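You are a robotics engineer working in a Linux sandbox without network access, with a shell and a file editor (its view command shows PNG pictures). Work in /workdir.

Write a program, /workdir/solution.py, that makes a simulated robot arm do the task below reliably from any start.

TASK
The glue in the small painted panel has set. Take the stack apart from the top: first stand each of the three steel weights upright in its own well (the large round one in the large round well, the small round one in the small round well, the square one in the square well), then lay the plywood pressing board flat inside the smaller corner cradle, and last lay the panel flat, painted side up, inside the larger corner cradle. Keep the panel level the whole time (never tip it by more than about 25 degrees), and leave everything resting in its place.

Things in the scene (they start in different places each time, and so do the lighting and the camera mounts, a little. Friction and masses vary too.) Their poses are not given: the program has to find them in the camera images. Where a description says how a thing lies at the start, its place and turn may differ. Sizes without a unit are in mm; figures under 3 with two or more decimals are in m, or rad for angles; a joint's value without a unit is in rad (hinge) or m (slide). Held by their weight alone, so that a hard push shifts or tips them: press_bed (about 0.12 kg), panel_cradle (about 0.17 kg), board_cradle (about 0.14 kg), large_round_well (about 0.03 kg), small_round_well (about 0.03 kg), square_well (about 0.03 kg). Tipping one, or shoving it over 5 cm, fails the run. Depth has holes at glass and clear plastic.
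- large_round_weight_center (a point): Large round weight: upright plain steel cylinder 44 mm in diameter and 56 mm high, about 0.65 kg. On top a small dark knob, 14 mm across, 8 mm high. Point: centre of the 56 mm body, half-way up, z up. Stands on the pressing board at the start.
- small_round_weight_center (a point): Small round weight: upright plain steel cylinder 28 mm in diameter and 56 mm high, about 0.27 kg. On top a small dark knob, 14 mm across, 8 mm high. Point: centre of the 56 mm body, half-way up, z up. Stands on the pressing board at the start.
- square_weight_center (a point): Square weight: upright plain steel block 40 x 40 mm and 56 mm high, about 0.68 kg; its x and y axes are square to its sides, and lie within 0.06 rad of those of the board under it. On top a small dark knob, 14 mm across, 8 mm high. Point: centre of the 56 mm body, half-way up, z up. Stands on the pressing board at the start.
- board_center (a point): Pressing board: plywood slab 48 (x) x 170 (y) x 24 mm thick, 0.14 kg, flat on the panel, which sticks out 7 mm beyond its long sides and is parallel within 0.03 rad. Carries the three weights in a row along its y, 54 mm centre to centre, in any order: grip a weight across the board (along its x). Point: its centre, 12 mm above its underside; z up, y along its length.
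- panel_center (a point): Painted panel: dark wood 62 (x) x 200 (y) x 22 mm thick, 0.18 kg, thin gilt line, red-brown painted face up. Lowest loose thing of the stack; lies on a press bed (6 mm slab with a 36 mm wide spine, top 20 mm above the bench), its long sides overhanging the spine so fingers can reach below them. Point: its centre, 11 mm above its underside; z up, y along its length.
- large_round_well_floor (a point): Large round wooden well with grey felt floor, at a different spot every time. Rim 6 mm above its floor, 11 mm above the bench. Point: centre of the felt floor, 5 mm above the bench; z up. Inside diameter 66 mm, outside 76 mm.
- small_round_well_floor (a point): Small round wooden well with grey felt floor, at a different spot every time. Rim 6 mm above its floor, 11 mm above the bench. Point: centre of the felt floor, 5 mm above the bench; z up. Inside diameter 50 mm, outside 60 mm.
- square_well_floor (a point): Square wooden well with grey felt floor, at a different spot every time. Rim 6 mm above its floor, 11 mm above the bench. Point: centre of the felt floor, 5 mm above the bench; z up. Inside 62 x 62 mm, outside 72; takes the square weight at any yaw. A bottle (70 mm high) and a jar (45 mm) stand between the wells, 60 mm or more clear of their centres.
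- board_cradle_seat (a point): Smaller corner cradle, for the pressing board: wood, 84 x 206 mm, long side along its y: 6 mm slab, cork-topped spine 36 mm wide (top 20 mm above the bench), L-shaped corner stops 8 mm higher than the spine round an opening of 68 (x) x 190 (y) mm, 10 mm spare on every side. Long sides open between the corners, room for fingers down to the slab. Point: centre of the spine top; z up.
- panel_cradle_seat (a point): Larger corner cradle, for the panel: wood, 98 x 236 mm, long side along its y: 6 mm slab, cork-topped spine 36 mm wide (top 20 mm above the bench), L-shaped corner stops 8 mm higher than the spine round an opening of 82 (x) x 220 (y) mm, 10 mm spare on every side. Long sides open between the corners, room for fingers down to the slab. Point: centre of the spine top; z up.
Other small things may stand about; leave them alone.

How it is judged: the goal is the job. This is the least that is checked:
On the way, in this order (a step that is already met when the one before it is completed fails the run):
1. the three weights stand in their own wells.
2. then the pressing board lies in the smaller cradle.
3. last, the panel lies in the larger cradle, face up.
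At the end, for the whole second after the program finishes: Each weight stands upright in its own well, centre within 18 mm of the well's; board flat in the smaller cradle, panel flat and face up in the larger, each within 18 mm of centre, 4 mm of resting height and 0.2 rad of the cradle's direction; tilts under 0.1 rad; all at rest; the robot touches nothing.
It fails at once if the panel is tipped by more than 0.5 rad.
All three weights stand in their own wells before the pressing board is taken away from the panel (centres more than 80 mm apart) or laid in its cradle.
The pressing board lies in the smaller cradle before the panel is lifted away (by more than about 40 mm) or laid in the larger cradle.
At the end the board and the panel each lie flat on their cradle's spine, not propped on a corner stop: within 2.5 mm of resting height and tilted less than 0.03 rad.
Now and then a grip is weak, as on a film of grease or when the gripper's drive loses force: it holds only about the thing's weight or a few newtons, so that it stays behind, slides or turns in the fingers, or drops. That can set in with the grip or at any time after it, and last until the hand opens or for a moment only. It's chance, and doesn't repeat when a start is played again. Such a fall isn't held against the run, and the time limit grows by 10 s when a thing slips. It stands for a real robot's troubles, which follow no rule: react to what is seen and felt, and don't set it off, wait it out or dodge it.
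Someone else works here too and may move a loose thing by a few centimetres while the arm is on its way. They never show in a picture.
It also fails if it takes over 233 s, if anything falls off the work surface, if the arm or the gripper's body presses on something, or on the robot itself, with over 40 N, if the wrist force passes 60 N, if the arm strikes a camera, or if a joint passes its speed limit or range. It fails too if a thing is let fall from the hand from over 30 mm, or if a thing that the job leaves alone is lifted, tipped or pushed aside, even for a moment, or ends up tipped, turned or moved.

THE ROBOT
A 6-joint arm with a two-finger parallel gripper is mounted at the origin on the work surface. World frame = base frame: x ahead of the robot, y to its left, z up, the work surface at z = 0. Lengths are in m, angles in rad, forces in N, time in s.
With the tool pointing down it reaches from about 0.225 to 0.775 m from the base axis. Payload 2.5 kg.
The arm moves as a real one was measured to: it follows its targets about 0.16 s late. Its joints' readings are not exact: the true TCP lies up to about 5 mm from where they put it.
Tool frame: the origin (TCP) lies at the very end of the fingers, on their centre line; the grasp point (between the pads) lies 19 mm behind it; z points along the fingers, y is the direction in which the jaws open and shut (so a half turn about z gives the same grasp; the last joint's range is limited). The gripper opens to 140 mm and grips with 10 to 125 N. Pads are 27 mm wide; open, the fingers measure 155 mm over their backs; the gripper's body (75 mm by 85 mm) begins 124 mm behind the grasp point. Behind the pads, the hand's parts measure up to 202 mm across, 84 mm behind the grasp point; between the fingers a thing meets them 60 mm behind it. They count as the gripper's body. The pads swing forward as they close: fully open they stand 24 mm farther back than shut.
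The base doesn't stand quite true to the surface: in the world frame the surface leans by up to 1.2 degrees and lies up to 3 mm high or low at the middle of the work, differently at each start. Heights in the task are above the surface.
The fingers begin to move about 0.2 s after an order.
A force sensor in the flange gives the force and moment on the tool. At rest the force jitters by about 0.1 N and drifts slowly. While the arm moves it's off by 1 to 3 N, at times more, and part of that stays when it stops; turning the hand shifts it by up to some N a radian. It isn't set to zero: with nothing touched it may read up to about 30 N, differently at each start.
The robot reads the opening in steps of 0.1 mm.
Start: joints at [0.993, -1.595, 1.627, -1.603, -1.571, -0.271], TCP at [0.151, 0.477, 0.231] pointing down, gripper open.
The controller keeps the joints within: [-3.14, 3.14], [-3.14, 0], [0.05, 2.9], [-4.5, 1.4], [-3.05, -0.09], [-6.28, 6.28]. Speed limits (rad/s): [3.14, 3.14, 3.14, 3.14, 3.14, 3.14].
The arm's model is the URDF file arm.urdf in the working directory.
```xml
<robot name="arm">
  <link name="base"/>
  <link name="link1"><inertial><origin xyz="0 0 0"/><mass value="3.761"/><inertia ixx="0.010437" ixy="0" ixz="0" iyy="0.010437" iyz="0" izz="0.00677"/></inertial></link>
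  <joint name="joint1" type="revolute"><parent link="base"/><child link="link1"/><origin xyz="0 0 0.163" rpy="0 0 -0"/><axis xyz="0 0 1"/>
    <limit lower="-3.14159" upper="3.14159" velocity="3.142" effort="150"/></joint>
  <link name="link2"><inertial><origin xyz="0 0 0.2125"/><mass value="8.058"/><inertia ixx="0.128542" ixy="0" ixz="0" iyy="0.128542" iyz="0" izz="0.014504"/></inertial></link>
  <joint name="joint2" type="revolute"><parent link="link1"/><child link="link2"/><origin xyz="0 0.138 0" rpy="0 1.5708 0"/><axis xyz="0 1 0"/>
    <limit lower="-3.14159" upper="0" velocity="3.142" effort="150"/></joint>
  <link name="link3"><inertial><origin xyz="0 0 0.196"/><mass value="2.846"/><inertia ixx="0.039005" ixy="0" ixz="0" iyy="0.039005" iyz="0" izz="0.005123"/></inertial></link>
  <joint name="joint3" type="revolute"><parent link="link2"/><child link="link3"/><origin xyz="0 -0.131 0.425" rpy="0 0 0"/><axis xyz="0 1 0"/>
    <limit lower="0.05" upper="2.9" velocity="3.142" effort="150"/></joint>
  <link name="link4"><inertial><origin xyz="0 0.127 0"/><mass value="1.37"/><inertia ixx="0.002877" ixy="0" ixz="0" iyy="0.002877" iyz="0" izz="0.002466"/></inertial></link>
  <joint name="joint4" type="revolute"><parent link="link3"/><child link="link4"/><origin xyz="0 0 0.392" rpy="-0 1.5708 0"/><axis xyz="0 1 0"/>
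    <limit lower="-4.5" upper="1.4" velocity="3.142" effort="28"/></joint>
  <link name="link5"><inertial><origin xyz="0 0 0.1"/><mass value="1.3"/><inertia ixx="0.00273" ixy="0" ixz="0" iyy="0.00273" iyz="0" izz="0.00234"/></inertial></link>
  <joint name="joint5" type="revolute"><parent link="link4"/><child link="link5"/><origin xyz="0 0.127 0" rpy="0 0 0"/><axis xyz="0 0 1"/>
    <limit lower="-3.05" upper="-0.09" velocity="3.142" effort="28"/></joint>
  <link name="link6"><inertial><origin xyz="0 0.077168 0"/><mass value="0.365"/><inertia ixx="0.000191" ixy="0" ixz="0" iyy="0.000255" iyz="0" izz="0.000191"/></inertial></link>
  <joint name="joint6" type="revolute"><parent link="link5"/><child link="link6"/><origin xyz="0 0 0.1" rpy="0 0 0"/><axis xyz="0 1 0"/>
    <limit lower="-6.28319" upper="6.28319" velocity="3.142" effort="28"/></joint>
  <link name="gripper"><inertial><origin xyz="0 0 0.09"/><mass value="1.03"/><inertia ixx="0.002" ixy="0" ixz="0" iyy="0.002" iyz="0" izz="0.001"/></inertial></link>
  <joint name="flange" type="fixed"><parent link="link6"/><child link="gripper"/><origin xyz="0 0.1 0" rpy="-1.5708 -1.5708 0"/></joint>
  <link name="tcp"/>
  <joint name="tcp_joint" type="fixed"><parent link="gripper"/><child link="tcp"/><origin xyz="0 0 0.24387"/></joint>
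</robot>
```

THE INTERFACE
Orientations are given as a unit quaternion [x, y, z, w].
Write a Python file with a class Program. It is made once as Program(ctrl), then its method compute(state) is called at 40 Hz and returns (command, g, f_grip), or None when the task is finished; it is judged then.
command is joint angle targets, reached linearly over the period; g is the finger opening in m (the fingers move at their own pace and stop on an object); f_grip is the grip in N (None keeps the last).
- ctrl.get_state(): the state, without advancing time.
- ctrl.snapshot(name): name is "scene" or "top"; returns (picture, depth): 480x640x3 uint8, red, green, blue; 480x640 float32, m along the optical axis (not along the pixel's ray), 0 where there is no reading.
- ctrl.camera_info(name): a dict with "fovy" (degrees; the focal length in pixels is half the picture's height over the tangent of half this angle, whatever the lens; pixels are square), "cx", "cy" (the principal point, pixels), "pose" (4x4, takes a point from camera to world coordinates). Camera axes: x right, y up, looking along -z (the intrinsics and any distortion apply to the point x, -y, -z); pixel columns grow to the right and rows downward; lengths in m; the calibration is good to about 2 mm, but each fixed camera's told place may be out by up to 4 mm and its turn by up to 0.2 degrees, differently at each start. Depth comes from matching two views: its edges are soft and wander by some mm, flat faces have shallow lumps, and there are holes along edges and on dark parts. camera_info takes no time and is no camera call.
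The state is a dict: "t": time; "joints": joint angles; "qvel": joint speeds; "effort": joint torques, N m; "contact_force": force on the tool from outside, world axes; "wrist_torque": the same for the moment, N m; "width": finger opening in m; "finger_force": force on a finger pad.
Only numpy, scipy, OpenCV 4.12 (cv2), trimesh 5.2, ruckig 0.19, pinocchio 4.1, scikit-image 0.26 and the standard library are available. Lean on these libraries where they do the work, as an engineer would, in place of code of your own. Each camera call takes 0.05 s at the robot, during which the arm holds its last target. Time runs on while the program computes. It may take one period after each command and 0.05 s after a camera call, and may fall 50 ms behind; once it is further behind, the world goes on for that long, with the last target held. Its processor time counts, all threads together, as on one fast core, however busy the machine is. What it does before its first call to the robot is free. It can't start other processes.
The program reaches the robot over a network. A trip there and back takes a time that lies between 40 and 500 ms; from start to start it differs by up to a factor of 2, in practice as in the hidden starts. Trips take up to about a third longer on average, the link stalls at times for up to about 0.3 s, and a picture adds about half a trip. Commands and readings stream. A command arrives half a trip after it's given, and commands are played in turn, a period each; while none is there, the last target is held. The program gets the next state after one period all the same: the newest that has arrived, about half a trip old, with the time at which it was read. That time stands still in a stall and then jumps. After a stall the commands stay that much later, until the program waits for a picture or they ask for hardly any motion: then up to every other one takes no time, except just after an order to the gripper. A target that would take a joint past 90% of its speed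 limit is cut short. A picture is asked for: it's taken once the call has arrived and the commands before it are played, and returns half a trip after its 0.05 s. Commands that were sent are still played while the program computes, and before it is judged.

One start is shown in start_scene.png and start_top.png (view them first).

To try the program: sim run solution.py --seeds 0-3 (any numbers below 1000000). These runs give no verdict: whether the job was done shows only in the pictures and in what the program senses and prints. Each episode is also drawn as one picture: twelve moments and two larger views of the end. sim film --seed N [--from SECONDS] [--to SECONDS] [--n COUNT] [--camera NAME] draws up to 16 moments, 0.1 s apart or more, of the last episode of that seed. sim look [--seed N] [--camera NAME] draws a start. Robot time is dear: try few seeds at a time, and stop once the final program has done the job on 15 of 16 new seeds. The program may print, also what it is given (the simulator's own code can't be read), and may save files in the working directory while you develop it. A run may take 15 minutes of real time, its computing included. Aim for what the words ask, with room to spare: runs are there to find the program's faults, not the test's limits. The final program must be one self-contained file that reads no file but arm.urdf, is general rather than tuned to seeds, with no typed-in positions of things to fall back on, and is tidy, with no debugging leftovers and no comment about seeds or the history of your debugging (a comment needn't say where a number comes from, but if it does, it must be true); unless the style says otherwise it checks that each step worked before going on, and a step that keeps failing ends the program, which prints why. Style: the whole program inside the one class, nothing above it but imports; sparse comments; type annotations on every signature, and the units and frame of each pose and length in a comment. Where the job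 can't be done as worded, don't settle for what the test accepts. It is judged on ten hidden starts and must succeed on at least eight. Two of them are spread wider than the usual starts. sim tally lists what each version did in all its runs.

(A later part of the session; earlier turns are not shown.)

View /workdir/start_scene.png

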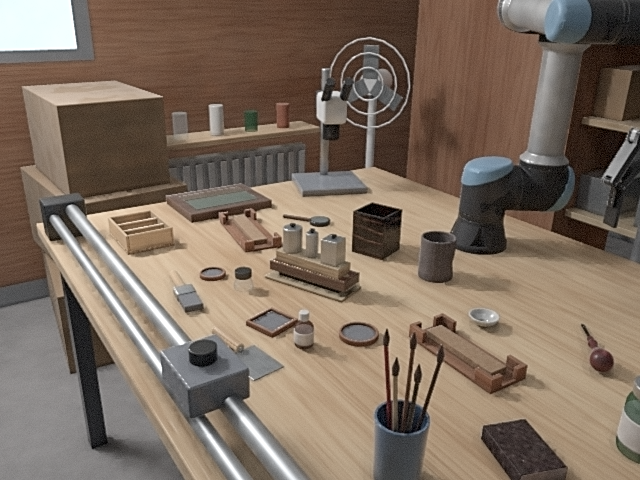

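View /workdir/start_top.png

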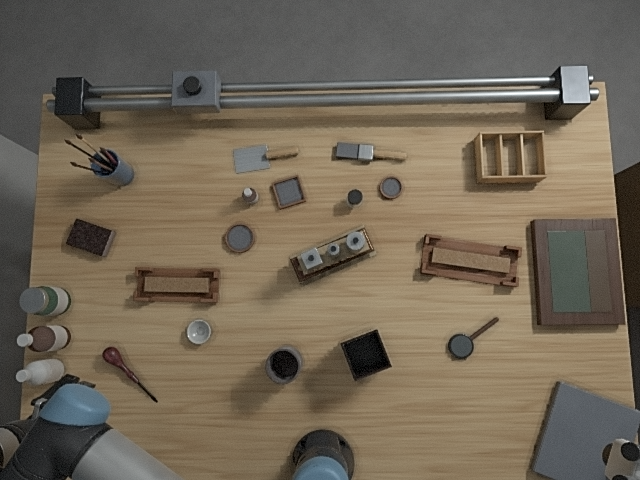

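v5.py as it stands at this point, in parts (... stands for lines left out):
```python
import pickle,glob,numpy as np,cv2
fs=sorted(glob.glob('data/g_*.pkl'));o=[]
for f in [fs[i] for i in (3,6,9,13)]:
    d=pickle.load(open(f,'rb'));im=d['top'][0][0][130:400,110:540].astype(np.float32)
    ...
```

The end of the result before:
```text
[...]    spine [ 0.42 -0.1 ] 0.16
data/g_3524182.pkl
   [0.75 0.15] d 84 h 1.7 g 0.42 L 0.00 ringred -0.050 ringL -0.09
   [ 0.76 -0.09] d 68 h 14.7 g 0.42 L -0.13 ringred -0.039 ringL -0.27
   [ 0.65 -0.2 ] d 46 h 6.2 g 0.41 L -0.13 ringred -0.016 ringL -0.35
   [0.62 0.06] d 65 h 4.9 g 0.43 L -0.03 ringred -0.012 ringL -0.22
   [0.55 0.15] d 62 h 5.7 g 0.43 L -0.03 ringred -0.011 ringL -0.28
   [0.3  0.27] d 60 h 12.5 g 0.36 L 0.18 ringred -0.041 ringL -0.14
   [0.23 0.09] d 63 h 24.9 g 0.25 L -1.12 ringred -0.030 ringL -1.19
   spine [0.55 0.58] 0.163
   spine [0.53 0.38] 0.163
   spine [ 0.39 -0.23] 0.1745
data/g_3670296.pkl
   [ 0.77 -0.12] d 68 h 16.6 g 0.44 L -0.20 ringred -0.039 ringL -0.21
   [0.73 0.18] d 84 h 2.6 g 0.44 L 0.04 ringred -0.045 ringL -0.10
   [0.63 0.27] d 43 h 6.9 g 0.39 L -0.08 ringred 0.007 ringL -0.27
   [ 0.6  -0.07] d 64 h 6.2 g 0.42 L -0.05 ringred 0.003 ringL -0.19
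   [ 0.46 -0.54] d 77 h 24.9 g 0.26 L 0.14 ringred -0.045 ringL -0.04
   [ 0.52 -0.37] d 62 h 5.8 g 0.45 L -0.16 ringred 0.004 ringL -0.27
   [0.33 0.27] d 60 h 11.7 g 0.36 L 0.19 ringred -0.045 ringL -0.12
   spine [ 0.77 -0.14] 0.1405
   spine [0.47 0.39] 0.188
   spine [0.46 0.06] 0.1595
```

```bash
cd /workdir; cat > solution.py <<'E'
from collections.abc import Callable, Generator, Iterable
from typing import Any

import cv2
import numpy as np
import pinocchio as pin
from scipy import ndimage, signal
from scipy.spatial.transform import Rotation
from skimage.feature import peak_local_max
from skimage.graph import route_through_array


class Program:
    """Takes the glue-up stack apart: weights, then pressing board, then panel.

    Lengths are in m, angles in rad, forces in N, times in s. Unless said otherwise, poses are in
    the bench frame: the base frame, leaned and raised so that z = 0 is the bench top.
    A thing's pose is [x, y, z of its top face, yaw of its short axis].
    A hand pose is [x, y, z of the TCP, yaw of the jaws' axis, pitch about that axis].
    """

    Steps = Generator[None, None, Any]

    PERIOD = 0.025  # s
    TRIES = 5
    WEIGHTS = ("square weight", "large weight", "small weight")
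    HOLDER = {"square weight": "square well", "large weight": "large well",
              "small weight": "small well", "board": "board cradle", "panel": "panel cradle"}
    ROUND = ("large weight", "small weight", "large well", "small well")
    # Own x, own y and height, m; for a holder, of its floor or spine.
    SIZE = {"square weight": (0.040, 0.040, 0.056), "large weight": (0.044, 0.044, 0.056),
            "small weight": (0.028, 0.028, 0.056), "board": (0.048, 0.170, 0.024),
            "panel": (0.062, 0.200, 0.022), "square well": (0.062, 0.062, 0.005),
            "large well": (0.066, 0.066, 0.005), "small well": (0.050, 0.050, 0.005),
            "board cradle": (0.036, 0.160, 0.020), "panel cradle": (0.036, 0.190, 0.020)}
    CRADLE = {"board cradle": (0.084, 0.206), "panel cradle": (0.098, 0.236)}  # outside, m
    # Top face above the bench while in the stack, m.
    STACKED = {"square weight": 0.122, "large weight": 0.122, "small weight": 0.122,
               "board": 0.066, "panel": 0.042}
    # Fingertips above the underside of the thing they grip, m.
    TIPS = {"square weight": 0.017, "large weight": 0.017, "small weight": 0.017,
            "board": 0.009, "panel": 0.003}
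    GREY, LIGHT, RED, HEIGHT = range(4)
    CELL = 0.005  # m, of the height map
    CORNER = np.array([-0.1, -0.8])  # m, of the height map
    CELLS = (210, 320)
    CRUISE = 0.17  # m, TCP height of the empty hand
    MARGIN = 0.03  # m, under a carried thing

    def __init__(self, ctrl: Any) -> None:
        self.ctrl = ctrl
        self.model = pin.buildModelFromUrdf("arm.urdf")
        self.data = self.model.createData()
        self.tcp = self.model.getFrameId("tcp")
        self.state = ctrl.get_state()
        self.joints = np.array(self.state["joints"], float)
        self.opening, self.grip = 0.08, 20.0  # m, N
        self.bench = np.eye(4)  # bench frame to base frame
        self.cameras = {name: dict(ctrl.camera_info(name)) for name in ("top", "scene")}
        start = self.forward(self.joints)
        self.hand = np.r_[start.translation, np.arctan2(*start.rotation[1::-1, 1]), 0.0]
        self.home_yaw = self.hand[3]
        self.lift = 0.0  # m, from heights as seen to heights as the arm reckons them
        self.lag = 0.9  # s, from a command to its effect being read
        self.sightings: list[np.ndarray] = []
        self.poses: dict[str, np.ndarray] = {}
        self.map = np.zeros(self.CELLS, np.float32)
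        self.grid = self.CORNER + self.CELL * np.stack(np.indices(self.CELLS), -1)
        self.lookouts = self.make_lookouts()
        self.steps = self.job()

    def compute(self, state: dict) -> tuple[np.ndarray, float, float] | None:
        self.state = state
        try:
            next(self.steps)
        except StopIteration:
            return None
        except RuntimeError as why:
            print(f"Stopped: {why}")
            return None
        return self.joints, self.opening, self.grip

    # The job

    def job(self) -> Steps:
        yield from self.survey()
        order = list(self.HOLDER)
        for name, after in zip(order, order[1:] + [None]):
            yield from self.transfer(name, after)
        print("Done: the weights, the board and the panel are in their places.")

    def survey(self) -> Steps:
        wanted = [*self.WEIGHTS, *self.HOLDER.values()]
        for azimuth in (None, -1.2, 1.2):
            if azimuth is not None:
                yield from self.travel(np.r_[0.3 * self.heading(azimuth), 0.2, self.hand[3], 0])
            yield from self.look(level=azimuth is None)
            for name in wanted:
                if name not in self.poses:
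                    self.find(name)
            if all(name in self.poses for name in wanted):
                middle = np.mean([self.poses[name] for name in self.WEIGHTS], axis=0)
                self.align_row()
                for name in ("board", "panel"):
                    yaw = self.poses["large weight"][3]
                    self.poses[name] = np.r_[middle[:2], self.STACKED[name], yaw]
                return
        raise RuntimeError(f"cannot find {[name for name in wanted if name not in self.poses]}")

    def transfer(self, name: str, after: str | None) -> Steps:
        holder = self.HOLDER[name]
        yield from self.inspect([name, holder], fresh=False)
        for _ in range(self.TRIES):
            held = yield from self.pick(name)
            trouble = "no firm grip"
            if held is not None:
                trouble = yield from self.place(name, held)
            released = self.hand.copy()
            yield from self.inspect([name, holder], [after, self.HOLDER[after]] if after else [])
            if trouble is None:
                trouble = self.misplacement(name)
                jaws = self.heading(released[3])
                self.note(self.poses[name][:2], jaws, released[:2], 0.001)
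            if trouble is None:
                return
            print(f"{name}: {trouble}")
        raise RuntimeError(f"the {name} is not in the {holder} after {self.TRIES} tries")

    def misplacement(self, name: str) -> str | None:
        pose, seat = self.poses[name], self.poses[self.HOLDER[name]]
        if abs(pose[2] - seat[2] - self.SIZE[name][2]) > 0.007:
            return "not at its resting height"
        if name in self.WEIGHTS:
            off = np.linalg.norm(pose[:2] - seat[:2])
        else:
            turn = self.nearest(pose[3], seat[3], np.pi) - seat[3]
            off = np.abs(self.local(pose[:2], seat))
            off = np.max(off + abs(turn) * np.array(self.SIZE[name][1::-1]) / 2)
        return f"{off * 1000:.0f} mm off its place" if off > 0.007 else None

    def pick(self, name: str) -> Steps:
        """Returns the thing's offset (m, along the tool's x) and turn in the hand, or None."""
        width, _, height = self.SIZE[name]
        for again in (True, True, False):
            pose = self.poses[name]
            tips = pose[2] - height + self.TIPS[name]
            yaw, self.opening = self.grasp(name, pose, tips)
            goal = self.reach(np.r_[pose[:2], tips + self.swing(width) * -1], yaw)
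            yield from self.travel(np.r_[goal[:2], pose[2] + 0.035, goal[3:]])
            if not again or (yield from self.undisturbed(name)):
                break
            yield from self.inspect([name, self.HOLDER[name]])
        _, moment = yield from self.wrench()
        if (yield from self.move([goal], 0.08, self.pressing(12.0))):
            yield from self.back_off()
            return None
        yield from self.settle()
        force, moment = yield from self.wrench()
        self.grip = 22.0 if name in self.WEIGHTS else 14.0
        gap = yield from self.close(width, moment)
        if abs(self.state["width"] - width) > 0.003:
            yield from self.release(name)
            return None
        jaws, along = self.heading(yaw), self.heading(yaw + np.pi / 2)
        self.note(pose[:2], jaws, goal[:2] + gap * jaws, 0.001)
        self.picked = goal
        self.erase(name)
        yield from self.move([goal + [0, 0, 0.012, 0, 0]], 0.05)
        yield from self.settle()
        loaded, turning = yield from self.wrench()
        load, turning = force[2] - loaded[2], turning - moment
        if load > 5.0:
            arm = np.array([turning[1], -turning[0]]) / load
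            self.note(pose[:2], along, goal[:2] + arm, 0.003)
        self.trace("pick", name, gap, load, turning, jaws)
        shift = along @ (pose[:2] + self.offset(pose[:2]) - goal[:2])
        return shift, pose[3] - yaw

    def place(self, name: str, held: tuple[float, float]) -> Steps:
        """Returns what went wrong, or None."""
        holder, (width, _, height) = self.HOLDER[name], self.SIZE[name]

        def lost() -> bool:
            return self.state["width"] < width - 0.007

        for again in (True, True, False):
            seat = self.poses[holder]
            tips = seat[2] + self.TIPS[name]
            yaw, _ = self.grasp(name, seat, tips, placing=True)
            goal = self.reach(np.r_[seat[:2], tips - self.swing(width)], yaw)
            goal[:2] -= held[0] * self.heading(yaw + np.pi / 2)
            if (yield from self.carry(name, goal, lost)):
                return "slipped out of the hand"
            if not again or (yield from self.undisturbed(holder, name)):
                break
            if (yield from self.carry(name, self.lookout([holder]), lost)):
                return "slipped out of the hand"
            yield from self.inspect([holder], move=False)
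        early = yield from self.set_down(goal, lost)
        self.trace("down", name, early)
        self.poses[name] = np.r_[seat[:2], seat[2] + height, yaw]
        dropped = lost()
        yield from self.release(name)
        if dropped:
            return "slipped out of the hand"
        if early is None:
            return "felt no support"
        return "met its support too high" if name in self.WEIGHTS and early > 0.0045 else None

    def set_down(self, goal: np.ndarray, lost: Callable[[], bool]) -> Steps:
        """Lowers until the support is felt; returns how far above the goal that was, m."""
        yield from self.settle()
        yield from self.wrench()
        pressing = self.pressing(4.0)

        def stop() -> bool:
            return pressing() or lost()

        for above, speed in ((0.025, 0.06), (0.004, 0.02), (-0.008, 0.0018 / self.lag)):
            target = goal + [0, 0, above, 0, 0]
            if target[2] < self.hand[2] and (yield from self.move([target], speed, stop, 0.2)):
                break
        else:
            yield from self.wait(self.lag)
            if not stop():
                return None
        felt = self.measured_height()
        yield from self.move([np.r_[self.hand[:2], felt, self.hand[3:]]], 0.05, smooth=0.1)
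        return felt - goal[2]

    def close(self, width: float, moment: np.ndarray) -> Steps:
        """Grips slowly; returns where the thing stood along the jaws' axis, m."""
        jaws, gap, shut = self.heading(self.hand[3]), None, width - 0.012
        widths = [self.state["width"]]
        for _ in range(round(5.0 / self.PERIOD)):
            self.opening = max(shut, self.opening - 0.03 * self.PERIOD)
            yield
            change = self.upright(self.state["wrist_torque"]) - moment
            push = jaws @ [-change[1], change[0]]
            if gap is None and abs(push) > 0.07:
                gap = np.sign(push) * max(self.state["width"] - width, 0.0) / 2
            widths.append(self.state["width"])
            firm = self.state["finger_force"] > 0.7 * self.grip
            still = np.ptp(widths[-8 if firm else -30:]) < 0.0003
            if self.opening == shut and still:
                break
        return gap or 0.0

    def release(self, name: str) -> Steps:
        self.opening = max(self.opening, self.SIZE[name][0] + 0.02)
        for _ in range(round(3.0 / self.PERIOD)):
            yield
            if self.state["width"] > self.opening - 0.002:
                break

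    def back_off(self) -> Steps:
        height = self.measured_height() + 0.02
        yield from self.move([np.r_[self.hand[:2], height, self.hand[3:]]], 0.3, smooth=0.1)

    def grasp(self, name: str, pose: np.ndarray, tips: float,
              placing: bool = False) -> tuple[float, float]:
        """The yaw and opening that keep the hand clear of things, fingertips at height tips."""
        width, _, height = self.SIZE[name]
        if name not in self.WEIGHTS or (not placing and pose[2] > 0.11):
            turns = [0.0]
        else:
            turns = np.arange(0, np.pi, np.pi / (12 if name in self.ROUND else 2))
        spares = [0.02] if placing else [0.04, 0.03, 0.02]
        near = np.linalg.norm(self.grid - pose[:2], axis=-1) < 0.15
        if not placing:
            near &= ~self.footprint(name, pose, 0.008)
        cells, heights = self.grid[near], self.map[near]
        options = []
        for turn in turns:
            yaw = self.nearest(pose[3] + turn, self.hand[3], np.pi)
            if abs(yaw - self.home_yaw) > 4.0:
                yaw -= np.pi * np.sign(yaw - self.home_yaw)
            where = np.abs(self.local(cells, np.r_[pose[:3], yaw]))
            for spare in spares:
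                half, room = (width + spare) / 2, 0.012
                tiers = ((0.0, half + 0.009, 0.014), (0.045, half + 0.025, 0.02),
                         (0.09, half + 0.055, 0.03))
                for above, *box in tiers:
                    apart = np.max(where[heights > tips + above] - box, axis=1)
                    room = min(room, apart.min(initial=room))
                merit = room + 0.1 * spare - 0.001 * abs(yaw - self.hand[3])
                options.append((merit, yaw, width + spare))
        return max(options)[1:]

    # Camera-to-arm offset

    def note(self, seen: np.ndarray, axis: np.ndarray, felt: np.ndarray, error: float) -> None:
        """Records that, along axis, the arm reckons the point seen (xy, m) to be at felt."""
        value = axis @ (felt - seen)
        self.trace("note", seen, axis, value, axis @ self.offset(seen))
        if abs(value - axis @ self.offset(seen)) < (0.007 if len(self.sightings) > 2 else 0.014):
            self.sightings.append(np.r_[seen, axis, value, error])

    def offset(self, point: np.ndarray) -> np.ndarray:
        """Gaussian-process estimate of the arm's xy minus the camera's xy at a point, m."""
        if not self.sightings:
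            return np.zeros(2)
        rows = np.array(self.sightings)
        places, axes = np.vstack([rows[:, :2], point]), rows[:, 2:4]
        apart = np.linalg.norm(places[:, None] - places, axis=-1)
        prior = 0.004 ** 2 + 0.002 ** 2 * np.exp(-0.5 * (apart / 0.35) ** 2)
        gram = prior[:-1, :-1] * (axes @ axes.T) + np.diag(rows[:, 5] ** 2)
        return (prior[-1, :-1] * np.linalg.solve(gram, rows[:, 4])) @ axes

    def reach(self, point: np.ndarray, yaw: float) -> np.ndarray:
        return np.r_[point[:2] + self.offset(point[:2]), point[2] + self.lift, yaw, 0.0]

    # Motion

    def forward(self, joints: np.ndarray) -> pin.SE3:
        """TCP pose in the base frame."""
        pin.framesForwardKinematics(self.model, self.data, np.asarray(joints, float))
        return self.data.oMf[self.tcp].copy()

    def inverse(self, hand: np.ndarray, joints: np.ndarray) -> np.ndarray:
        turn = Rotation.from_euler("ZYZ", [hand[3] + np.pi / 2, 0, 0]).as_matrix()
        turn = turn @ pin.rpy.rpyToMatrix(np.pi, hand[4], 0.0)
        goal = pin.SE3(self.bench) * pin.SE3(turn, np.array(hand[:3]))
        for _ in range(50):
            error = pin.log6(self.forward(joints).actInv(goal)).vector
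            if np.abs(error).max() < 1e-5:
                return joints
            jacobian = pin.computeFrameJacobian(self.model, self.data, joints, self.tcp)
            step = np.linalg.solve(jacobian, error)
            joints = joints + step / max(1.0, np.abs(step).max() / 0.3)
        raise RuntimeError(f"cannot reach {np.round(hand[:3], 3)}")

    def move(self, path: Iterable[np.ndarray], speed: float,
             stop: Callable[[], bool] | None = None, smooth: float = 0.45) -> Steps:
        """Runs through hand poses, corners rounded over smooth s; True if stop ended it."""
        path = np.vstack([self.hand, *path])
        legs = np.diff(path, axis=0)
        times = np.maximum(np.linalg.norm(legs[:, :3], axis=1) / speed,
                           np.abs(legs[:, 3:]).max(axis=1) / 1.3)
        times = np.r_[0, np.cumsum(times + 1e-6)]
        window = signal.windows.hann(round(smooth / self.PERIOD) + 2)[1:-1]
        ticks = np.arange(1 - len(window), times[-1] / self.PERIOD + len(window)) * self.PERIOD
        poses = [np.convolve(np.interp(ticks, times, column), window / window.sum(), "valid")
                 for column in path.T]
        for pose in np.transpose(poses)[1:]:
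            if stop is not None and stop():
                return True
            self.hand, self.joints = pose, self.inverse(pose, self.joints)
            yield
        return False

    def travel(self, goal: np.ndarray) -> Steps:
        """Moves the empty hand up, round the base and down."""
        ends = np.array([self.hand, goal])
        path = np.linspace(*ends, 20)
        radius = np.linspace(*np.hypot(ends[:, 0], ends[:, 1]), 20)
        path[:, :2] = radius[:, None] * self.heading(np.linspace(*np.arctan2(ends[:, 1], ends[:, 0]), 20))
        floor = ndimage.maximum_filter(self.map, 25)[tuple(self.cell(path[:, :2]).T)].max()
        path[:, 2] = max(self.CRUISE, floor + 0.04, goal[2])
        if self.hand[2] < 0.13:
            yield from self.move([np.r_[self.hand[:2], min(self.hand[2] + 0.05, 0.14), self.hand[3:]]], 0.2, smooth=0.25)
        yield from self.move([*path, goal], 0.35)

    def carry(self, name: str, goal: np.ndarray, lost: Callable[[], bool]) -> Steps:
        """Takes a thing low over free bench to above the goal; True if it was lost."""
        span = np.stack(np.indices((57, 57)), -1) * self.CELL - 0.14
        shape, hand = np.zeros((2, 57, 57), bool)
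        for yaw in np.linspace(self.hand[3], goal[3], 5):
            where = np.abs(self.local(span, np.r_[0, 0, 0, yaw]))
            half = np.array(self.SIZE[name][:2]) / 2
            shape |= np.all(where <= half + [0.022, 0.015], axis=-1)
            hand |= np.all(where <= [half[0] + 0.06, 0.04], axis=-1)
        floor = np.maximum(cv2.dilate(self.map, shape.astype(np.uint8)),
                           cv2.dilate(self.map, hand.astype(np.uint8)) - 0.065)
        radius = np.linalg.norm(self.grid, axis=-1)
        cost = 1 + 200 * np.maximum(floor - 0.008, 0) + 100 * ((radius < 0.28) | (radius > 0.76))
        cost = ndimage.gaussian_filter(cost, 1.5)
        route, _ = route_through_array(cost, self.cell(self.hand[:2]), self.cell(goal[:2]))
        route = np.vstack([self.hand[:2], self.CORNER + self.CELL * np.array(route)[1:-1], goal[:2]])
        padded = np.pad(route, ((12, 12), (0, 0)), "reflect", reflect_type="odd")
        route = ndimage.gaussian_filter1d(padded, 3, axis=0)[12:-12]
        run = np.r_[0, np.cumsum(np.linalg.norm(np.diff(route, axis=0), axis=1) + 1e-6)]
        need = floor[tuple(self.cell(route).T)] + self.MARGIN + self.TIPS[name] + self.lift
        need[-1] = max(need[-1], goal[2] + self.MARGIN * (goal[2] < 0.1))
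        heights = np.max(need - np.maximum(np.abs(run[:, None] - run) - 0.015, 0), axis=1)
        yaws = np.interp(run, run[[0, -1]], [self.hand[3], goal[3]])
        path = np.c_[route, heights, yaws, np.zeros_like(run)]
        if (yield from self.move(path, 0.17, lost)):
            return True
        yield from self.settle()
        return lost()

    def wait(self, seconds: float) -> Steps:
        for _ in range(round(seconds / self.PERIOD)):
            yield

    def settle(self) -> Steps:
        goal = self.forward(self.joints).translation
        for _ in range(round(2.0 / self.PERIOD)):
            yield
            there = np.linalg.norm(self.forward(self.state["joints"]).translation - goal) < 0.0015
            if there and np.abs(self.state["qvel"]).max() < 0.008:
                break

    def measured_height(self) -> float:
        return pin.SE3(self.bench).actInv(self.forward(self.state["joints"])).translation[2]

    def upright(self, vector: np.ndarray) -> np.ndarray:
        """From base axes to bench axes."""
        return vector @ self.bench[:3, :3]

    def wrench(self) -> Steps:
        """Mean force and moment (N m) in bench axes; the force becomes the zero of pressing."""
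        readings = []
        for _ in range(8):
            yield
            readings.append([self.state["contact_force"], self.state["wrist_torque"]])
        force, moment = self.upright(np.mean(readings, axis=0))
        self.tare = force[2]
        return force, moment

    def pressing(self, force: float) -> Callable[[], bool]:
        def test() -> bool:
            return self.upright(self.state["contact_force"])[2] - self.tare > force
        return test

    @staticmethod
    def swing(width: float) -> float:
        """How far the fingertips stand behind the TCP at an opening, m."""
        return 0.1 - np.sqrt(0.01 - (width / 2 - 0.005) ** 2)

    # Geometry

    @staticmethod
    def heading(angle: float | np.ndarray) -> np.ndarray:
        return np.stack([np.cos(angle), np.sin(angle)], -1)

    @staticmethod
    def nearest(angle: float, to: float, period: float) -> float:
        return angle - period * np.round((angle - to) / period)

    def local(self, points: np.ndarray, pose: np.ndarray) -> np.ndarray:
        """Bench xy to a thing's own xy."""
        return (points - pose[:2]) @ self.heading(pose[3] + np.array([0, np.pi / 2])).T

    def cell(self, points: np.ndarray) -> np.ndarray:
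        index = np.round((points - self.CORNER) / self.CELL).astype(int)
        return np.clip(index, 0, np.array(self.CELLS) - 1)

    def inside(self, name: str, where: np.ndarray, margin: float) -> np.ndarray:
        """Which points (a thing's own xy) lie within margin of its top face."""
        half = np.array(self.SIZE[name][:2]) / 2 + margin
        if name in self.ROUND:
            return np.linalg.norm(where, axis=-1) <= half[0]
        return np.all(np.abs(where) <= half, axis=-1)

    def footprint(self, name: str, pose: np.ndarray, margin: float) -> np.ndarray:
        return self.inside(name, self.local(self.grid, pose), margin)

    def erase(self, name: str) -> None:
        cells = self.footprint(name, self.poses[name], 0.008)
        self.map[cells] = np.minimum(self.map[cells], self.poses[name][2] - self.SIZE[name][2])

    def box(self, pose: np.ndarray, half: Iterable[float], low: float, high: float) -> np.ndarray:
        """Corners of an upright box round a pose, between two heights."""
        flat = np.array([[1, 1], [1, -1], [-1, -1], [-1, 1]]) * half
        flat = pose[:2] + flat @ self.heading(pose[3] + np.array([0, np.pi / 2]))
        return np.c_[np.vstack([flat, flat]), np.repeat([low, high], 4)]

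    def bounds(self, name: str) -> np.ndarray:
        pose, size = self.poses[name], self.SIZE[name]
        half = np.array(self.CRADLE.get(name, size[:2])) / 2 + 0.005
        return self.box(pose, half, pose[2] - size[2], pose[2] + 0.008)

    # Looking

    def arm_spheres(self, joints: np.ndarray) -> np.ndarray:
        """Rows [x, y, z, radius] that cover the arm, base frame."""
        tcp = self.forward(joints).translation
        origins = [self.data.oMi[index].translation.copy() for index in range(7)]
        elbow = self.data.oMi[2].act(np.array([0, 0, 0.425]))
        chain = np.c_[[*origins[:3], elbow, *origins[3:], tcp],
                      [0.09, 0.09, 0.09, 0.09, 0.075, 0.075, 0.075, 0.075, 0.075]]
        return np.linspace(chain[:-1], chain[1:], 8).reshape(-1, 4)

    def make_lookouts(self) -> list[tuple[np.ndarray, np.ndarray]]:
        """Places (xy) where the hand may wait for a picture, each with the arm's spheres."""
        lookouts, joints = [], self.joints
        for azimuth in np.linspace(1.3, -1.3, 17):
            for radius in (0.31, 0.4, 0.5, 0.6):
                place = radius * self.heading(azimuth)
                if abs(place[1]) < 0.45:
                    joints = self.inverse(np.r_[place, self.CRUISE, self.home_yaw, 0], joints)
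                    lookouts.append((place, self.arm_spheres(joints)))
        return lookouts

    def hidden(self, spheres: np.ndarray, points: np.ndarray, camera: str) -> float:
        """The share of points that the arm hides from a camera."""
        eye = self.cameras[camera]["pose"][:3, 3]
        rays, centres = points - eye, spheres[:, :3] - eye
        along = np.clip(rays @ centres.T / np.sum(rays ** 2, axis=1)[:, None], 0, 1)
        miss = np.linalg.norm(along[..., None] * rays[:, None] - centres, axis=-1)
        return np.any(miss < spheres[:, 3] + 0.005, axis=1).mean()

    def lookout(self, names: list[str], also: Iterable[str] = ()) -> np.ndarray:
        """A nearby hand pose that leaves the named things, and if it can the others, in view."""
        needed = np.vstack([self.bounds(name) for name in names])
        wanted = np.vstack([self.bounds(name) for name in [*names, *also]])
        goal = self.poses[[*also, *names][0]][:2]
        costs = [30 * self.hidden(spheres, needed, "top") + 8 * self.hidden(spheres, wanted, "top")
                 + 2 * self.hidden(spheres, wanted, "scene")
                 + np.linalg.norm(place - self.hand[:2]) + np.linalg.norm(place - goal)
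                 for place, spheres in self.lookouts]
        return np.r_[self.lookouts[np.argmin(costs)][0], self.CRUISE, self.hand[3], 0.0]

    def inspect(self, names: list[str], also: Iterable[str] = (), fresh: bool = True,
                move: bool = True) -> Steps:
        """Brings the poses of the named things up to date."""
        points = np.vstack([self.bounds(name) for name in names])
        fresh = fresh or self.hidden(self.arm_spheres(self.joints), points, "top") > 0
        for azimuth in (None, -1.2, 1.2):
            if azimuth is not None:
                yield from self.travel(np.r_[0.31 * self.heading(azimuth), 0.2, self.hand[3], 0])
            elif fresh and move:
                yield from self.travel(self.lookout(names, also))
            if fresh or azimuth is not None:
                yield from self.look()
            names = [name for name in names if not self.find(name)]
            if not names:
                self.align_row()
                return
        raise RuntimeError(f"cannot find the {names[0]}")

    def project(self, points: np.ndarray, camera: str = "top") -> np.ndarray:
        """Pixel column and row of bench points."""
        info = self.cameras[camera]
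        pose = np.linalg.inv(self.bench) @ info["pose"]
        seen = (points - pose[:3, 3]) @ pose[:3, :3]
        scale = 240 / np.tan(np.radians(info["fovy"]) / 2) / seen[..., 2:]
        return ([info["cx"], info["cy"]] + seen[..., :2] * scale * [-1, 1]).astype(np.float32)

    def sample(self, image: np.ndarray, points: np.ndarray) -> np.ndarray:
        """The top picture's values at a 2-D array of bench points."""
        return cv2.remap(image, self.project(points), None, cv2.INTER_LINEAR)

    def look(self, level: bool = False) -> Steps:
        yield from self.wait(0.15)
        picture, depth = self.ctrl.snapshot("top")
        before = self.ctrl.get_state()["t"]
        self.reference = self.ctrl.snapshot("scene")
        self.lag = min(self.lag, 0.25 + self.ctrl.get_state()["t"] - before)
        self.digest(picture, depth, level)
        yield

    def digest(self, picture: np.ndarray, depth: np.ndarray, level: bool) -> None:
        """Makes the feature layers and renews the height map."""
        info = self.cameras["top"]
        focal = 240 / np.tan(np.radians(info["fovy"]) / 2)
        rows, columns = np.indices(depth.shape)
        rays = np.dstack([columns - info["cx"], info["cy"] - rows, np.full(depth.shape, -focal)]) / focal
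        holes = depth == 0
        # A hole takes the depth of the nearest thing round it.
        around = ndimage.minimum_filter(np.where(holes, 9, depth), 13)
        wide = ndimage.binary_opening(holes, np.ones((2, 2)))
        valid = ndimage.distance_transform_edt(holes, return_distances=False, return_indices=True)
        depth = cv2.medianBlur(depth[tuple(valid)], 3)
        solid = np.where(wide, np.minimum(around, depth), depth)
        if level:
            self.level((rays * depth[..., None]) @ info["pose"][:3, :3].T + info["pose"][:3, 3])
        pose = np.linalg.inv(self.bench) @ info["pose"]
        rays = rays @ pose[:3, :3].T
        height = pose[2, 3] + rays[..., 2] * depth
        points = pose[:3, 3] + rays * solid[..., None]

        arm = np.zeros(depth.shape, np.uint8)
        spheres = self.arm_spheres(self.joints)
        for centre, (*_, z, radius) in zip(self.project(spheres[:, :3]), spheres):
            cv2.circle(arm, np.int32(centre).tolist(), int(focal * radius / (pose[2, 3] - z)), 1, -1)
        self.arm = (arm > 0) & ndimage.binary_dilation(height > 0.14, iterations=5)
        tone = np.log(picture.astype(np.float32) + 8)
        tone -= np.median(tone[::4, ::4][np.abs(height[::4, ::4]) < 0.004], axis=0)
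        self.layers = [tone[..., 2] - tone[..., 0], tone[..., 1].copy(), tone[..., 0] - tone[..., 1],
                       np.where(self.arm, 0.3, height).astype(np.float32)]

        fresh = np.full(self.CELLS, -1.0, np.float32)
        points = points[~self.arm & (points[..., 2] < 0.3)]
        np.maximum.at(fresh, tuple(self.cell(points[:, :2]).T), points[:, 2].astype(np.float32))
        self.old_map, self.map = self.map, np.where(fresh > -1, np.maximum(fresh, 0), self.map)

    def level(self, points: np.ndarray) -> None:
        """Fits the bench frame to the top camera's points (base frame)."""
        points = points[::3, ::3].reshape(-1, 3)
        points = points[np.all(np.abs(points - [0.5, 0, 0]) < [0.33, 0.55, 0.03], axis=1)]
        terms, plane = np.c_[points[:, :2], np.ones(len(points))], np.zeros(3)
        for band in (0.03, 0.01, 0.006, 0.004, 0.004):
            flat = np.abs(points[:, 2] - terms @ plane) < band
            plane = np.linalg.lstsq(terms[flat], points[flat, 2], rcond=None)[0]
        self.bench[:3, :3] = Rotation.from_rotvec([plane[1], -plane[0], 0]).as_matrix()
        self.bench[2, 3] = plane[2]
        # The bench is known to lie near z = 0, so much of the height seen is the camera's error.
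        self.lift = -0.65 * (plane @ [0.5, 0, 1])
        self.hand[:3] = pin.SE3(self.bench).actInv(self.forward(self.joints)).translation

    def undisturbed(self, name: str, held: str | None = None) -> Steps:
        """Whether the scene camera shows a thing as it did at the last look."""
        yield from self.wait(0.1)
        picture, _ = self.ctrl.snapshot("scene")
        mask = np.zeros(picture.shape[:2], np.uint8)
        tips, half = self.hand[2], self.opening / 2
        covers = [self.box(self.hand, [half + 0.025, 0.025], tips - 0.012, tips + 0.06),
                  self.box(self.hand, [half + 0.07, 0.05], tips + 0.05, tips + 0.25)]
        if held:
            size, low = np.array(self.SIZE[held]), tips - self.TIPS[held]
            covers.append(self.box(self.hand, size[:2] / 2 + 0.012, low - 0.012, low + size[2] + 0.01))
        for corners, value in [(self.bounds(name), 1)] + [(cover, 0) for cover in covers]:
            cv2.fillConvexPoly(mask, cv2.convexHull(np.int32(self.project(corners, "scene"))), value)
        pose = np.linalg.inv(self.bench) @ self.cameras["scene"]["pose"]
        front = np.min((pose[:3, 3] - self.bounds(name)) @ pose[:3, 2])
        mask = (mask > 0) & ~ndimage.binary_dilation((self.reference[1] < front - 0.03) & (self.reference[1] > 0), iterations=2)
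        details = []
        for image in (self.reference[0], picture):
            tone = np.log(image.astype(np.float32) + 8)
            details.append((cv2.GaussianBlur(tone, (0, 0), 0.8) - cv2.GaussianBlur(tone, (0, 0), 2.0))[mask].ravel())
        likeness = np.corrcoef(details)[0, 1] if mask.sum() > 60 else 0.0
        self.trace("same", name, mask.sum(), likeness, picture, mask)
        yield
        return likeness > 0.55

    # Finding things

    def edges(self, name: str) -> list[tuple[np.ndarray, np.ndarray, int, float]]:
        """Outlines: points (own xy, z from the top face), normals, layer, step inward over the edge."""
        def outline(size: Iterable[float], z: float, disc: bool) -> tuple[np.ndarray, np.ndarray]:
            half = np.array(size)[:2] / 2
            if disc:
                normals = self.heading(np.linspace(0, 2 * np.pi, 32, endpoint=False))
                points = normals * half
            else:
                normals = np.repeat(self.heading(np.arange(4) * np.pi / 2), 12, axis=0)
                spread = np.tile(np.linspace(-0.85, 0.85, 12), 4)[:, None]
                points = (normals + spread * normals[:, ::-1]) * half
            return np.c_[points, np.full(len(points), z)], normals

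        size, disc = self.SIZE[name], name in self.ROUND
        if name in self.WEIGHTS:
            return [(*outline(size, 0, disc), self.GREY, 0.25), (*outline(size, 0, disc), self.LIGHT, 0.6),
                    (*outline((0.014, 0.014), 0.007, True), self.LIGHT, -0.7)]
        if name in self.CRADLE:
            return [(*outline(size, 0, False), self.LIGHT, 0.6),
                    (*outline(self.CRADLE[name], -0.014, False), self.LIGHT, -0.6)]
        if name == "board":
            return [(*outline(size, 0, False), self.LIGHT, 0.6)]
        if name == "panel":
            return [(*outline(size, 0, False), self.LIGHT, -0.6)]
        return [(*outline(size, 0.003, disc), self.GREY, 0.3)]

    def refine(self, name: str, pose: np.ndarray) -> tuple[float, np.ndarray]:
        """Slides a thing's outlines onto the picture's edges; returns the fit (about 0 to 1) and pose."""
        edges, lever = self.edges(name), self.SIZE[name][1] / 2
        for step, count in ((0.002, 4), (0.0008, 2), (0.0003, 2)):
            shifts = np.arange(-count, count + 1) * step
            turns = [0.0] if name in self.ROUND else np.arange(-2, 3) * step / lever
            trials = pose + np.stack(np.meshgrid(shifts, shifts, [0.0], turns), -1).reshape(-1, 4)
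            axes = self.heading(trials[:, 3, None] + np.array([0, np.pi / 2]))
            total, weight = np.zeros(len(trials)), 0.0
            for points, normals, layer, contrast in edges:
                spots = np.dstack([trials[:, None, :2] + points[:, :2] @ axes, trials[:, None, 2] + points[:, 2]])
                across = np.pad(normals @ axes * 0.002, ((0, 0), (0, 0), (0, 1)))
                middle = spots[[len(trials) // 2]]
                if name == "panel":
                    # Its dark sides join the top face, so towards the camera the edge is the lower one.
                    facing = np.sum(across[len(trials) // 2] * (self.cameras["top"]["pose"][:3, 3] - middle[0]), axis=1) > 0
                    spots[..., 2] -= self.SIZE[name][2] * facing
                shown = self.sample(self.layers[self.HEIGHT], middle)[0] < max(pose[2] + 0.012, 0.034)
                rise = self.sample(self.layers[layer], spots - across) - self.sample(self.layers[layer], spots + across)
                total += np.tanh(rise / contrast / 1.5) @ shown * 1.5 / len(shown)
                weight += max(shown.mean(), 0.3)
            best = np.argmax(total)
            pose = trials[best]
        return total[best] / weight, pose

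    def candidates(self, name: str, top: float, centre: np.ndarray, radius: float) -> list[np.ndarray]:
        """Rough poses, by matching the top face's shape in a plan view at its height."""
        step, length = 0.003, self.CRADLE.get(name, self.SIZE[name])[1]
        pad = round((0.6 * length + 0.015) / step)
        span = np.arange(-round(radius / step) - pad, round(radius / step) + pad + 1) * step
        plan = centre + np.stack(np.meshgrid(span, span, indexing="ij"), -1)
        points = np.dstack([plan, np.full(plan.shape[:2], top)])
        rise = self.sample(self.layers[self.HEIGHT], points) - top
        face = np.clip(2 - np.abs(rise) / 0.006, 0, 1)
        if name in self.CRADLE:
            face = np.clip(2.5 - np.abs(rise - 0.002) / 0.005, 0, 1)
        elif name not in ("board", "panel"):
            face *= np.clip(self.sample(self.layers[self.GREY], points) / 0.15 - 0.7, 0, 1)
        local = np.stack(np.indices((2 * pad + 1,) * 2), -1) * step - pad * step
        count = 1 if name in self.ROUND else 6 if length < 0.1 else 30
        yaws = np.arange(count) * (np.pi / 2 if length < 0.1 else np.pi) / count
        scores = []
        for yaw in yaws:
            where = self.local(local, np.r_[0, 0, 0, yaw])
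            core, ring = self.inside(name, where, 0), self.inside(name, where, 0.009)
            if name in self.CRADLE:
                depth = np.array(self.CRADLE[name]) / 2 - np.abs(where)
                core |= (depth.min(-1) > 0) & (depth.min(-1) < 0.008) & (depth.max(-1) < 0.03)
                ring = depth.min(-1) > -0.008
            ring = ring & ~core
            template = (core / core.sum() - ring / ring.sum()).astype(np.float32)
            scores.append(cv2.matchTemplate(face, template, cv2.TM_CCORR))
        plan = plan[pad:-pad, pad:-pad]
        reachable = (np.abs(np.linalg.norm(plan, axis=-1) - 0.5) < 0.3) & (plan[..., 0] > 0.05)
        peaks = peak_local_max(np.max(scores, axis=0) * reachable, 7, threshold_abs=0.25, num_peaks=5, exclude_border=False)
        return [np.r_[plan[i, j], top, yaws[np.argmax([score[i, j] for score in scores])]] for i, j in peaks]

    def face_height(self, name: str, pose: np.ndarray) -> float:
        half = np.array(self.SIZE[name][:2]) * 0.3
        corners = self.box(pose, half, pose[2], pose[2])
        patch = np.linspace(np.linspace(corners[0], corners[1], 7), np.linspace(corners[3], corners[2], 7), 7)
        return float(np.median(self.sample(self.layers[self.HEIGHT], patch)))

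    def judge(self, name: str, pose: np.ndarray) -> tuple[float, np.ndarray]:
        """Refines a rough pose and rates how much it looks like the named thing."""
        fit, pose = self.refine(name, pose)
        rise = self.face_height(name, pose) - pose[2]
        if name in self.HOLDER:
            fit -= max(abs(rise) - 0.006, 0) / 0.01
        elif rise < 0.015:
            fit -= max(abs(rise) - 0.003, 0) / 0.01
        if "well" in name:
            points, normals, _, _ = self.edges(name)[0]
            rim = pose[:2] + (points[:, :2] + 0.003 * normals) @ self.heading(pose[3] + np.array([0, np.pi / 2]))
            red = np.median(self.sample(self.layers[self.RED], np.c_[rim, np.full(len(rim), 0.011)][None]))
            fit -= max(-red, 0) / 0.1
        return fit, pose

    def find(self, name: str) -> bool:
        """Updates a thing's pose from the last picture."""
        last = self.poses.get(name)
        if last is None:
            top = self.STACKED.get(name, self.SIZE[name][2])
            rough = self.candidates(name, top, np.array([0.45, 0.0]), 0.6)
        else:
            rough = [last, *self.candidates(name, last[2], last[:2], 0.08)]
        found = [self.judge(name, pose) for pose in rough]
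        self.trace("find", name, found)
        found = [(fit, index) for index, (fit, _) in enumerate(found)], found
        if not rough or max(found[0])[0] < 0.3:
            return False
        self.poses[name] = found[1][max(found[0])[1]][1]
        return True

    def align_row(self) -> None:
        """Round weights on the board take its yaw, which the row of weights gives."""
        row = [self.poses[name] for name in self.WEIGHTS if self.poses[name][2] > 0.11]
        if len(row) > 1:
            places = np.array(row)[:, :2]
            across = np.linalg.svd(places - places.mean(axis=0))[2][1]
            self.row = np.arctan2(across[1], across[0])
        for name in self.WEIGHTS:
            pose = self.poses[name]
            if pose[2] > 0.11:
                pose[3] = self.row if name in self.ROUND else self.nearest(pose[3], self.row, np.pi / 2)

    def trace(self, *what: Any) -> None:
        pass
E
cat > off.py <<'E'
import pickle,glob,numpy as np,cv2,time,sys
from solution import Program
np.set_printoptions(precision=3,suppress=True,linewidth=200)
class C:
    def __init__(s,d): s.d=d
    def get_state(s): return s.d['state']
    def camera_info(s,n): return s.d[n+'_info']
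def draw(p,im,names,k=3):
    im=cv2.resize(im[...,::-1],None,fx=k,fy=k,interpolation=cv2.INTER_CUBIC)
    for n in names:
        if n not in p.poses: continue
        pose=p.poses[n]
        for pts,_,_,_ in p.edges(n):
            w=np.c_[pose[:2]+pts[:,:2]@p.heading(pose[3]+np.array([0,np.pi/2])),pose[2]+pts[:,2]]
            for u in p.project(w): cv2.circle(im,np.int32(np.round((u+.5)*k-.5)).tolist(),1,(0,255,0) if 'large' in n or 'panel' in n else (0,0,255) if 'sq' in n else (255,0,0),-1)
    return im
if __name__=='__main__':
  ims=[]
  for f in sorted(glob.glob('data/g_*.pkl')):
    d=pickle.load(open(f,'rb'));p=Program(C(d));out=[];R=[]
    for k in range(2):
        p.poses={};t=time.process_time();p.digest(*d['top'][k],True);t1=time.process_time()
        if k==0:p.trace=lambda _,n,fo: out.append(n[:2]+n.split()[1][:3]+' '+'/'.join('%.2f'%x for x in sorted([a for a,b in fo])[::-1][:2]))
        else:p.trace=lambda *a:None
        for n in [*p.WEIGHTS,*p.HOLDER.values()]: p.find(n)
        R.append(np.array([v[:2] for v in p.poses.values()]))
    print(f[7:14],'%.2f %.2f'%(t1-t,time.process_time()-t1),'  '.join(out),'rep %.1f'%(abs(R[0]-R[1]).max()*1e3),np.sort(np.linalg.norm(R[0][:3]-R[0][[1,2,0]],axis=1))*1e3//1)
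    ims.append(draw(p,d['top'][1][0],p.poses)[140*3:370*3,80*3:530*3])
  cv2.imwrite('m.png',np.vstack([np.hstack(ims[i:i+2]) for i in range(0,6,2)]))
E
OMP_NUM_THREADS=1 python off.py
```

View /workdir/m.png

```text
3017582 0.06 0.53 sqwei 0.70/0.57  lawei 0.66/0.59  smwei 0.61/0.30  sqwel 0.67/0.42  lawel 0.74/0.30  smwel 0.71/-0.26  bocra 0.59/0.40  pacra 0.50/0.38 rep 0.4 [ 52.  54. 106.]
3118129 0.06 0.51 sqwei 0.71/0.60  lawei 0.69/0.55  smwei 0.43/0.28  sqwel 0.63/0.38  lawel 0.69/0.51  smwel 0.87/-0.41  bocra 0.54/0.33  pacra 0.57/0.36 rep 0.3 [ 53.  53. 106.]
3128795 0.06 0.53 sqwei 0.68/0.62  lawei 0.79/0.47  smwei 0.45/0.30  sqwel 0.71/0.38  lawel 0.62/0.54  smwel 0.67/-0.39  bocra 0.56/0.32  pacra 0.55/0.34 rep 0.3 [ 1. 54. 55.]
3152996 0.06 0.53 sqwei 0.72/0.51  lawei 0.59/0.58  smwei 0.48/0.25  sqwel 0.54/0.29  lawel 0.51/0.43  smwel 0.44/-0.24  bocra 0.43/0.36  pacra 0.50/0.29 rep 0.6 [ 53.  54. 108.]
3168420 0.06 0.49 sqwei 0.64/0.48  lawei 0.55/0.52  smwei 0.54/0.31  sqwel 0.72/0.41  lawel 0.61/0.56  smwel 0.68/-0.35  bocra 0.57/0.45  pacra 0.53/0.40 rep 0.3 [ 52.  52. 105.]
3187063 0.06 0.49 sqwei 0.55/0.36  lawei 0.58/0.34  smwei 0.48/0.28  sqwel 0.81/0.41  lawel 0.73/0.58  smwel 0.69/-0.25  bocra 0.68/0.42  pacra 0.51/0.46 rep 1.5 [ 0. 53. 53.]
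Traceback (most recent call last):
  File "/workdir/off.py", line 27, in <module>
    print(f[7:14],'%.2f %.2f'%(t1-t,time.process_time()-t1),'  '.join(out),'rep %.1f'%(abs(R[0]-R[1]).max()*1e3),np.sort(np.linalg.norm(R[0][:3]-R[0][[1,2,0]],axis=1))*1e3//1)
                                                                                           ~~~~^~~~~
ValueError: operands could not be broadcast together with shapes (8,2) (7,2)
```

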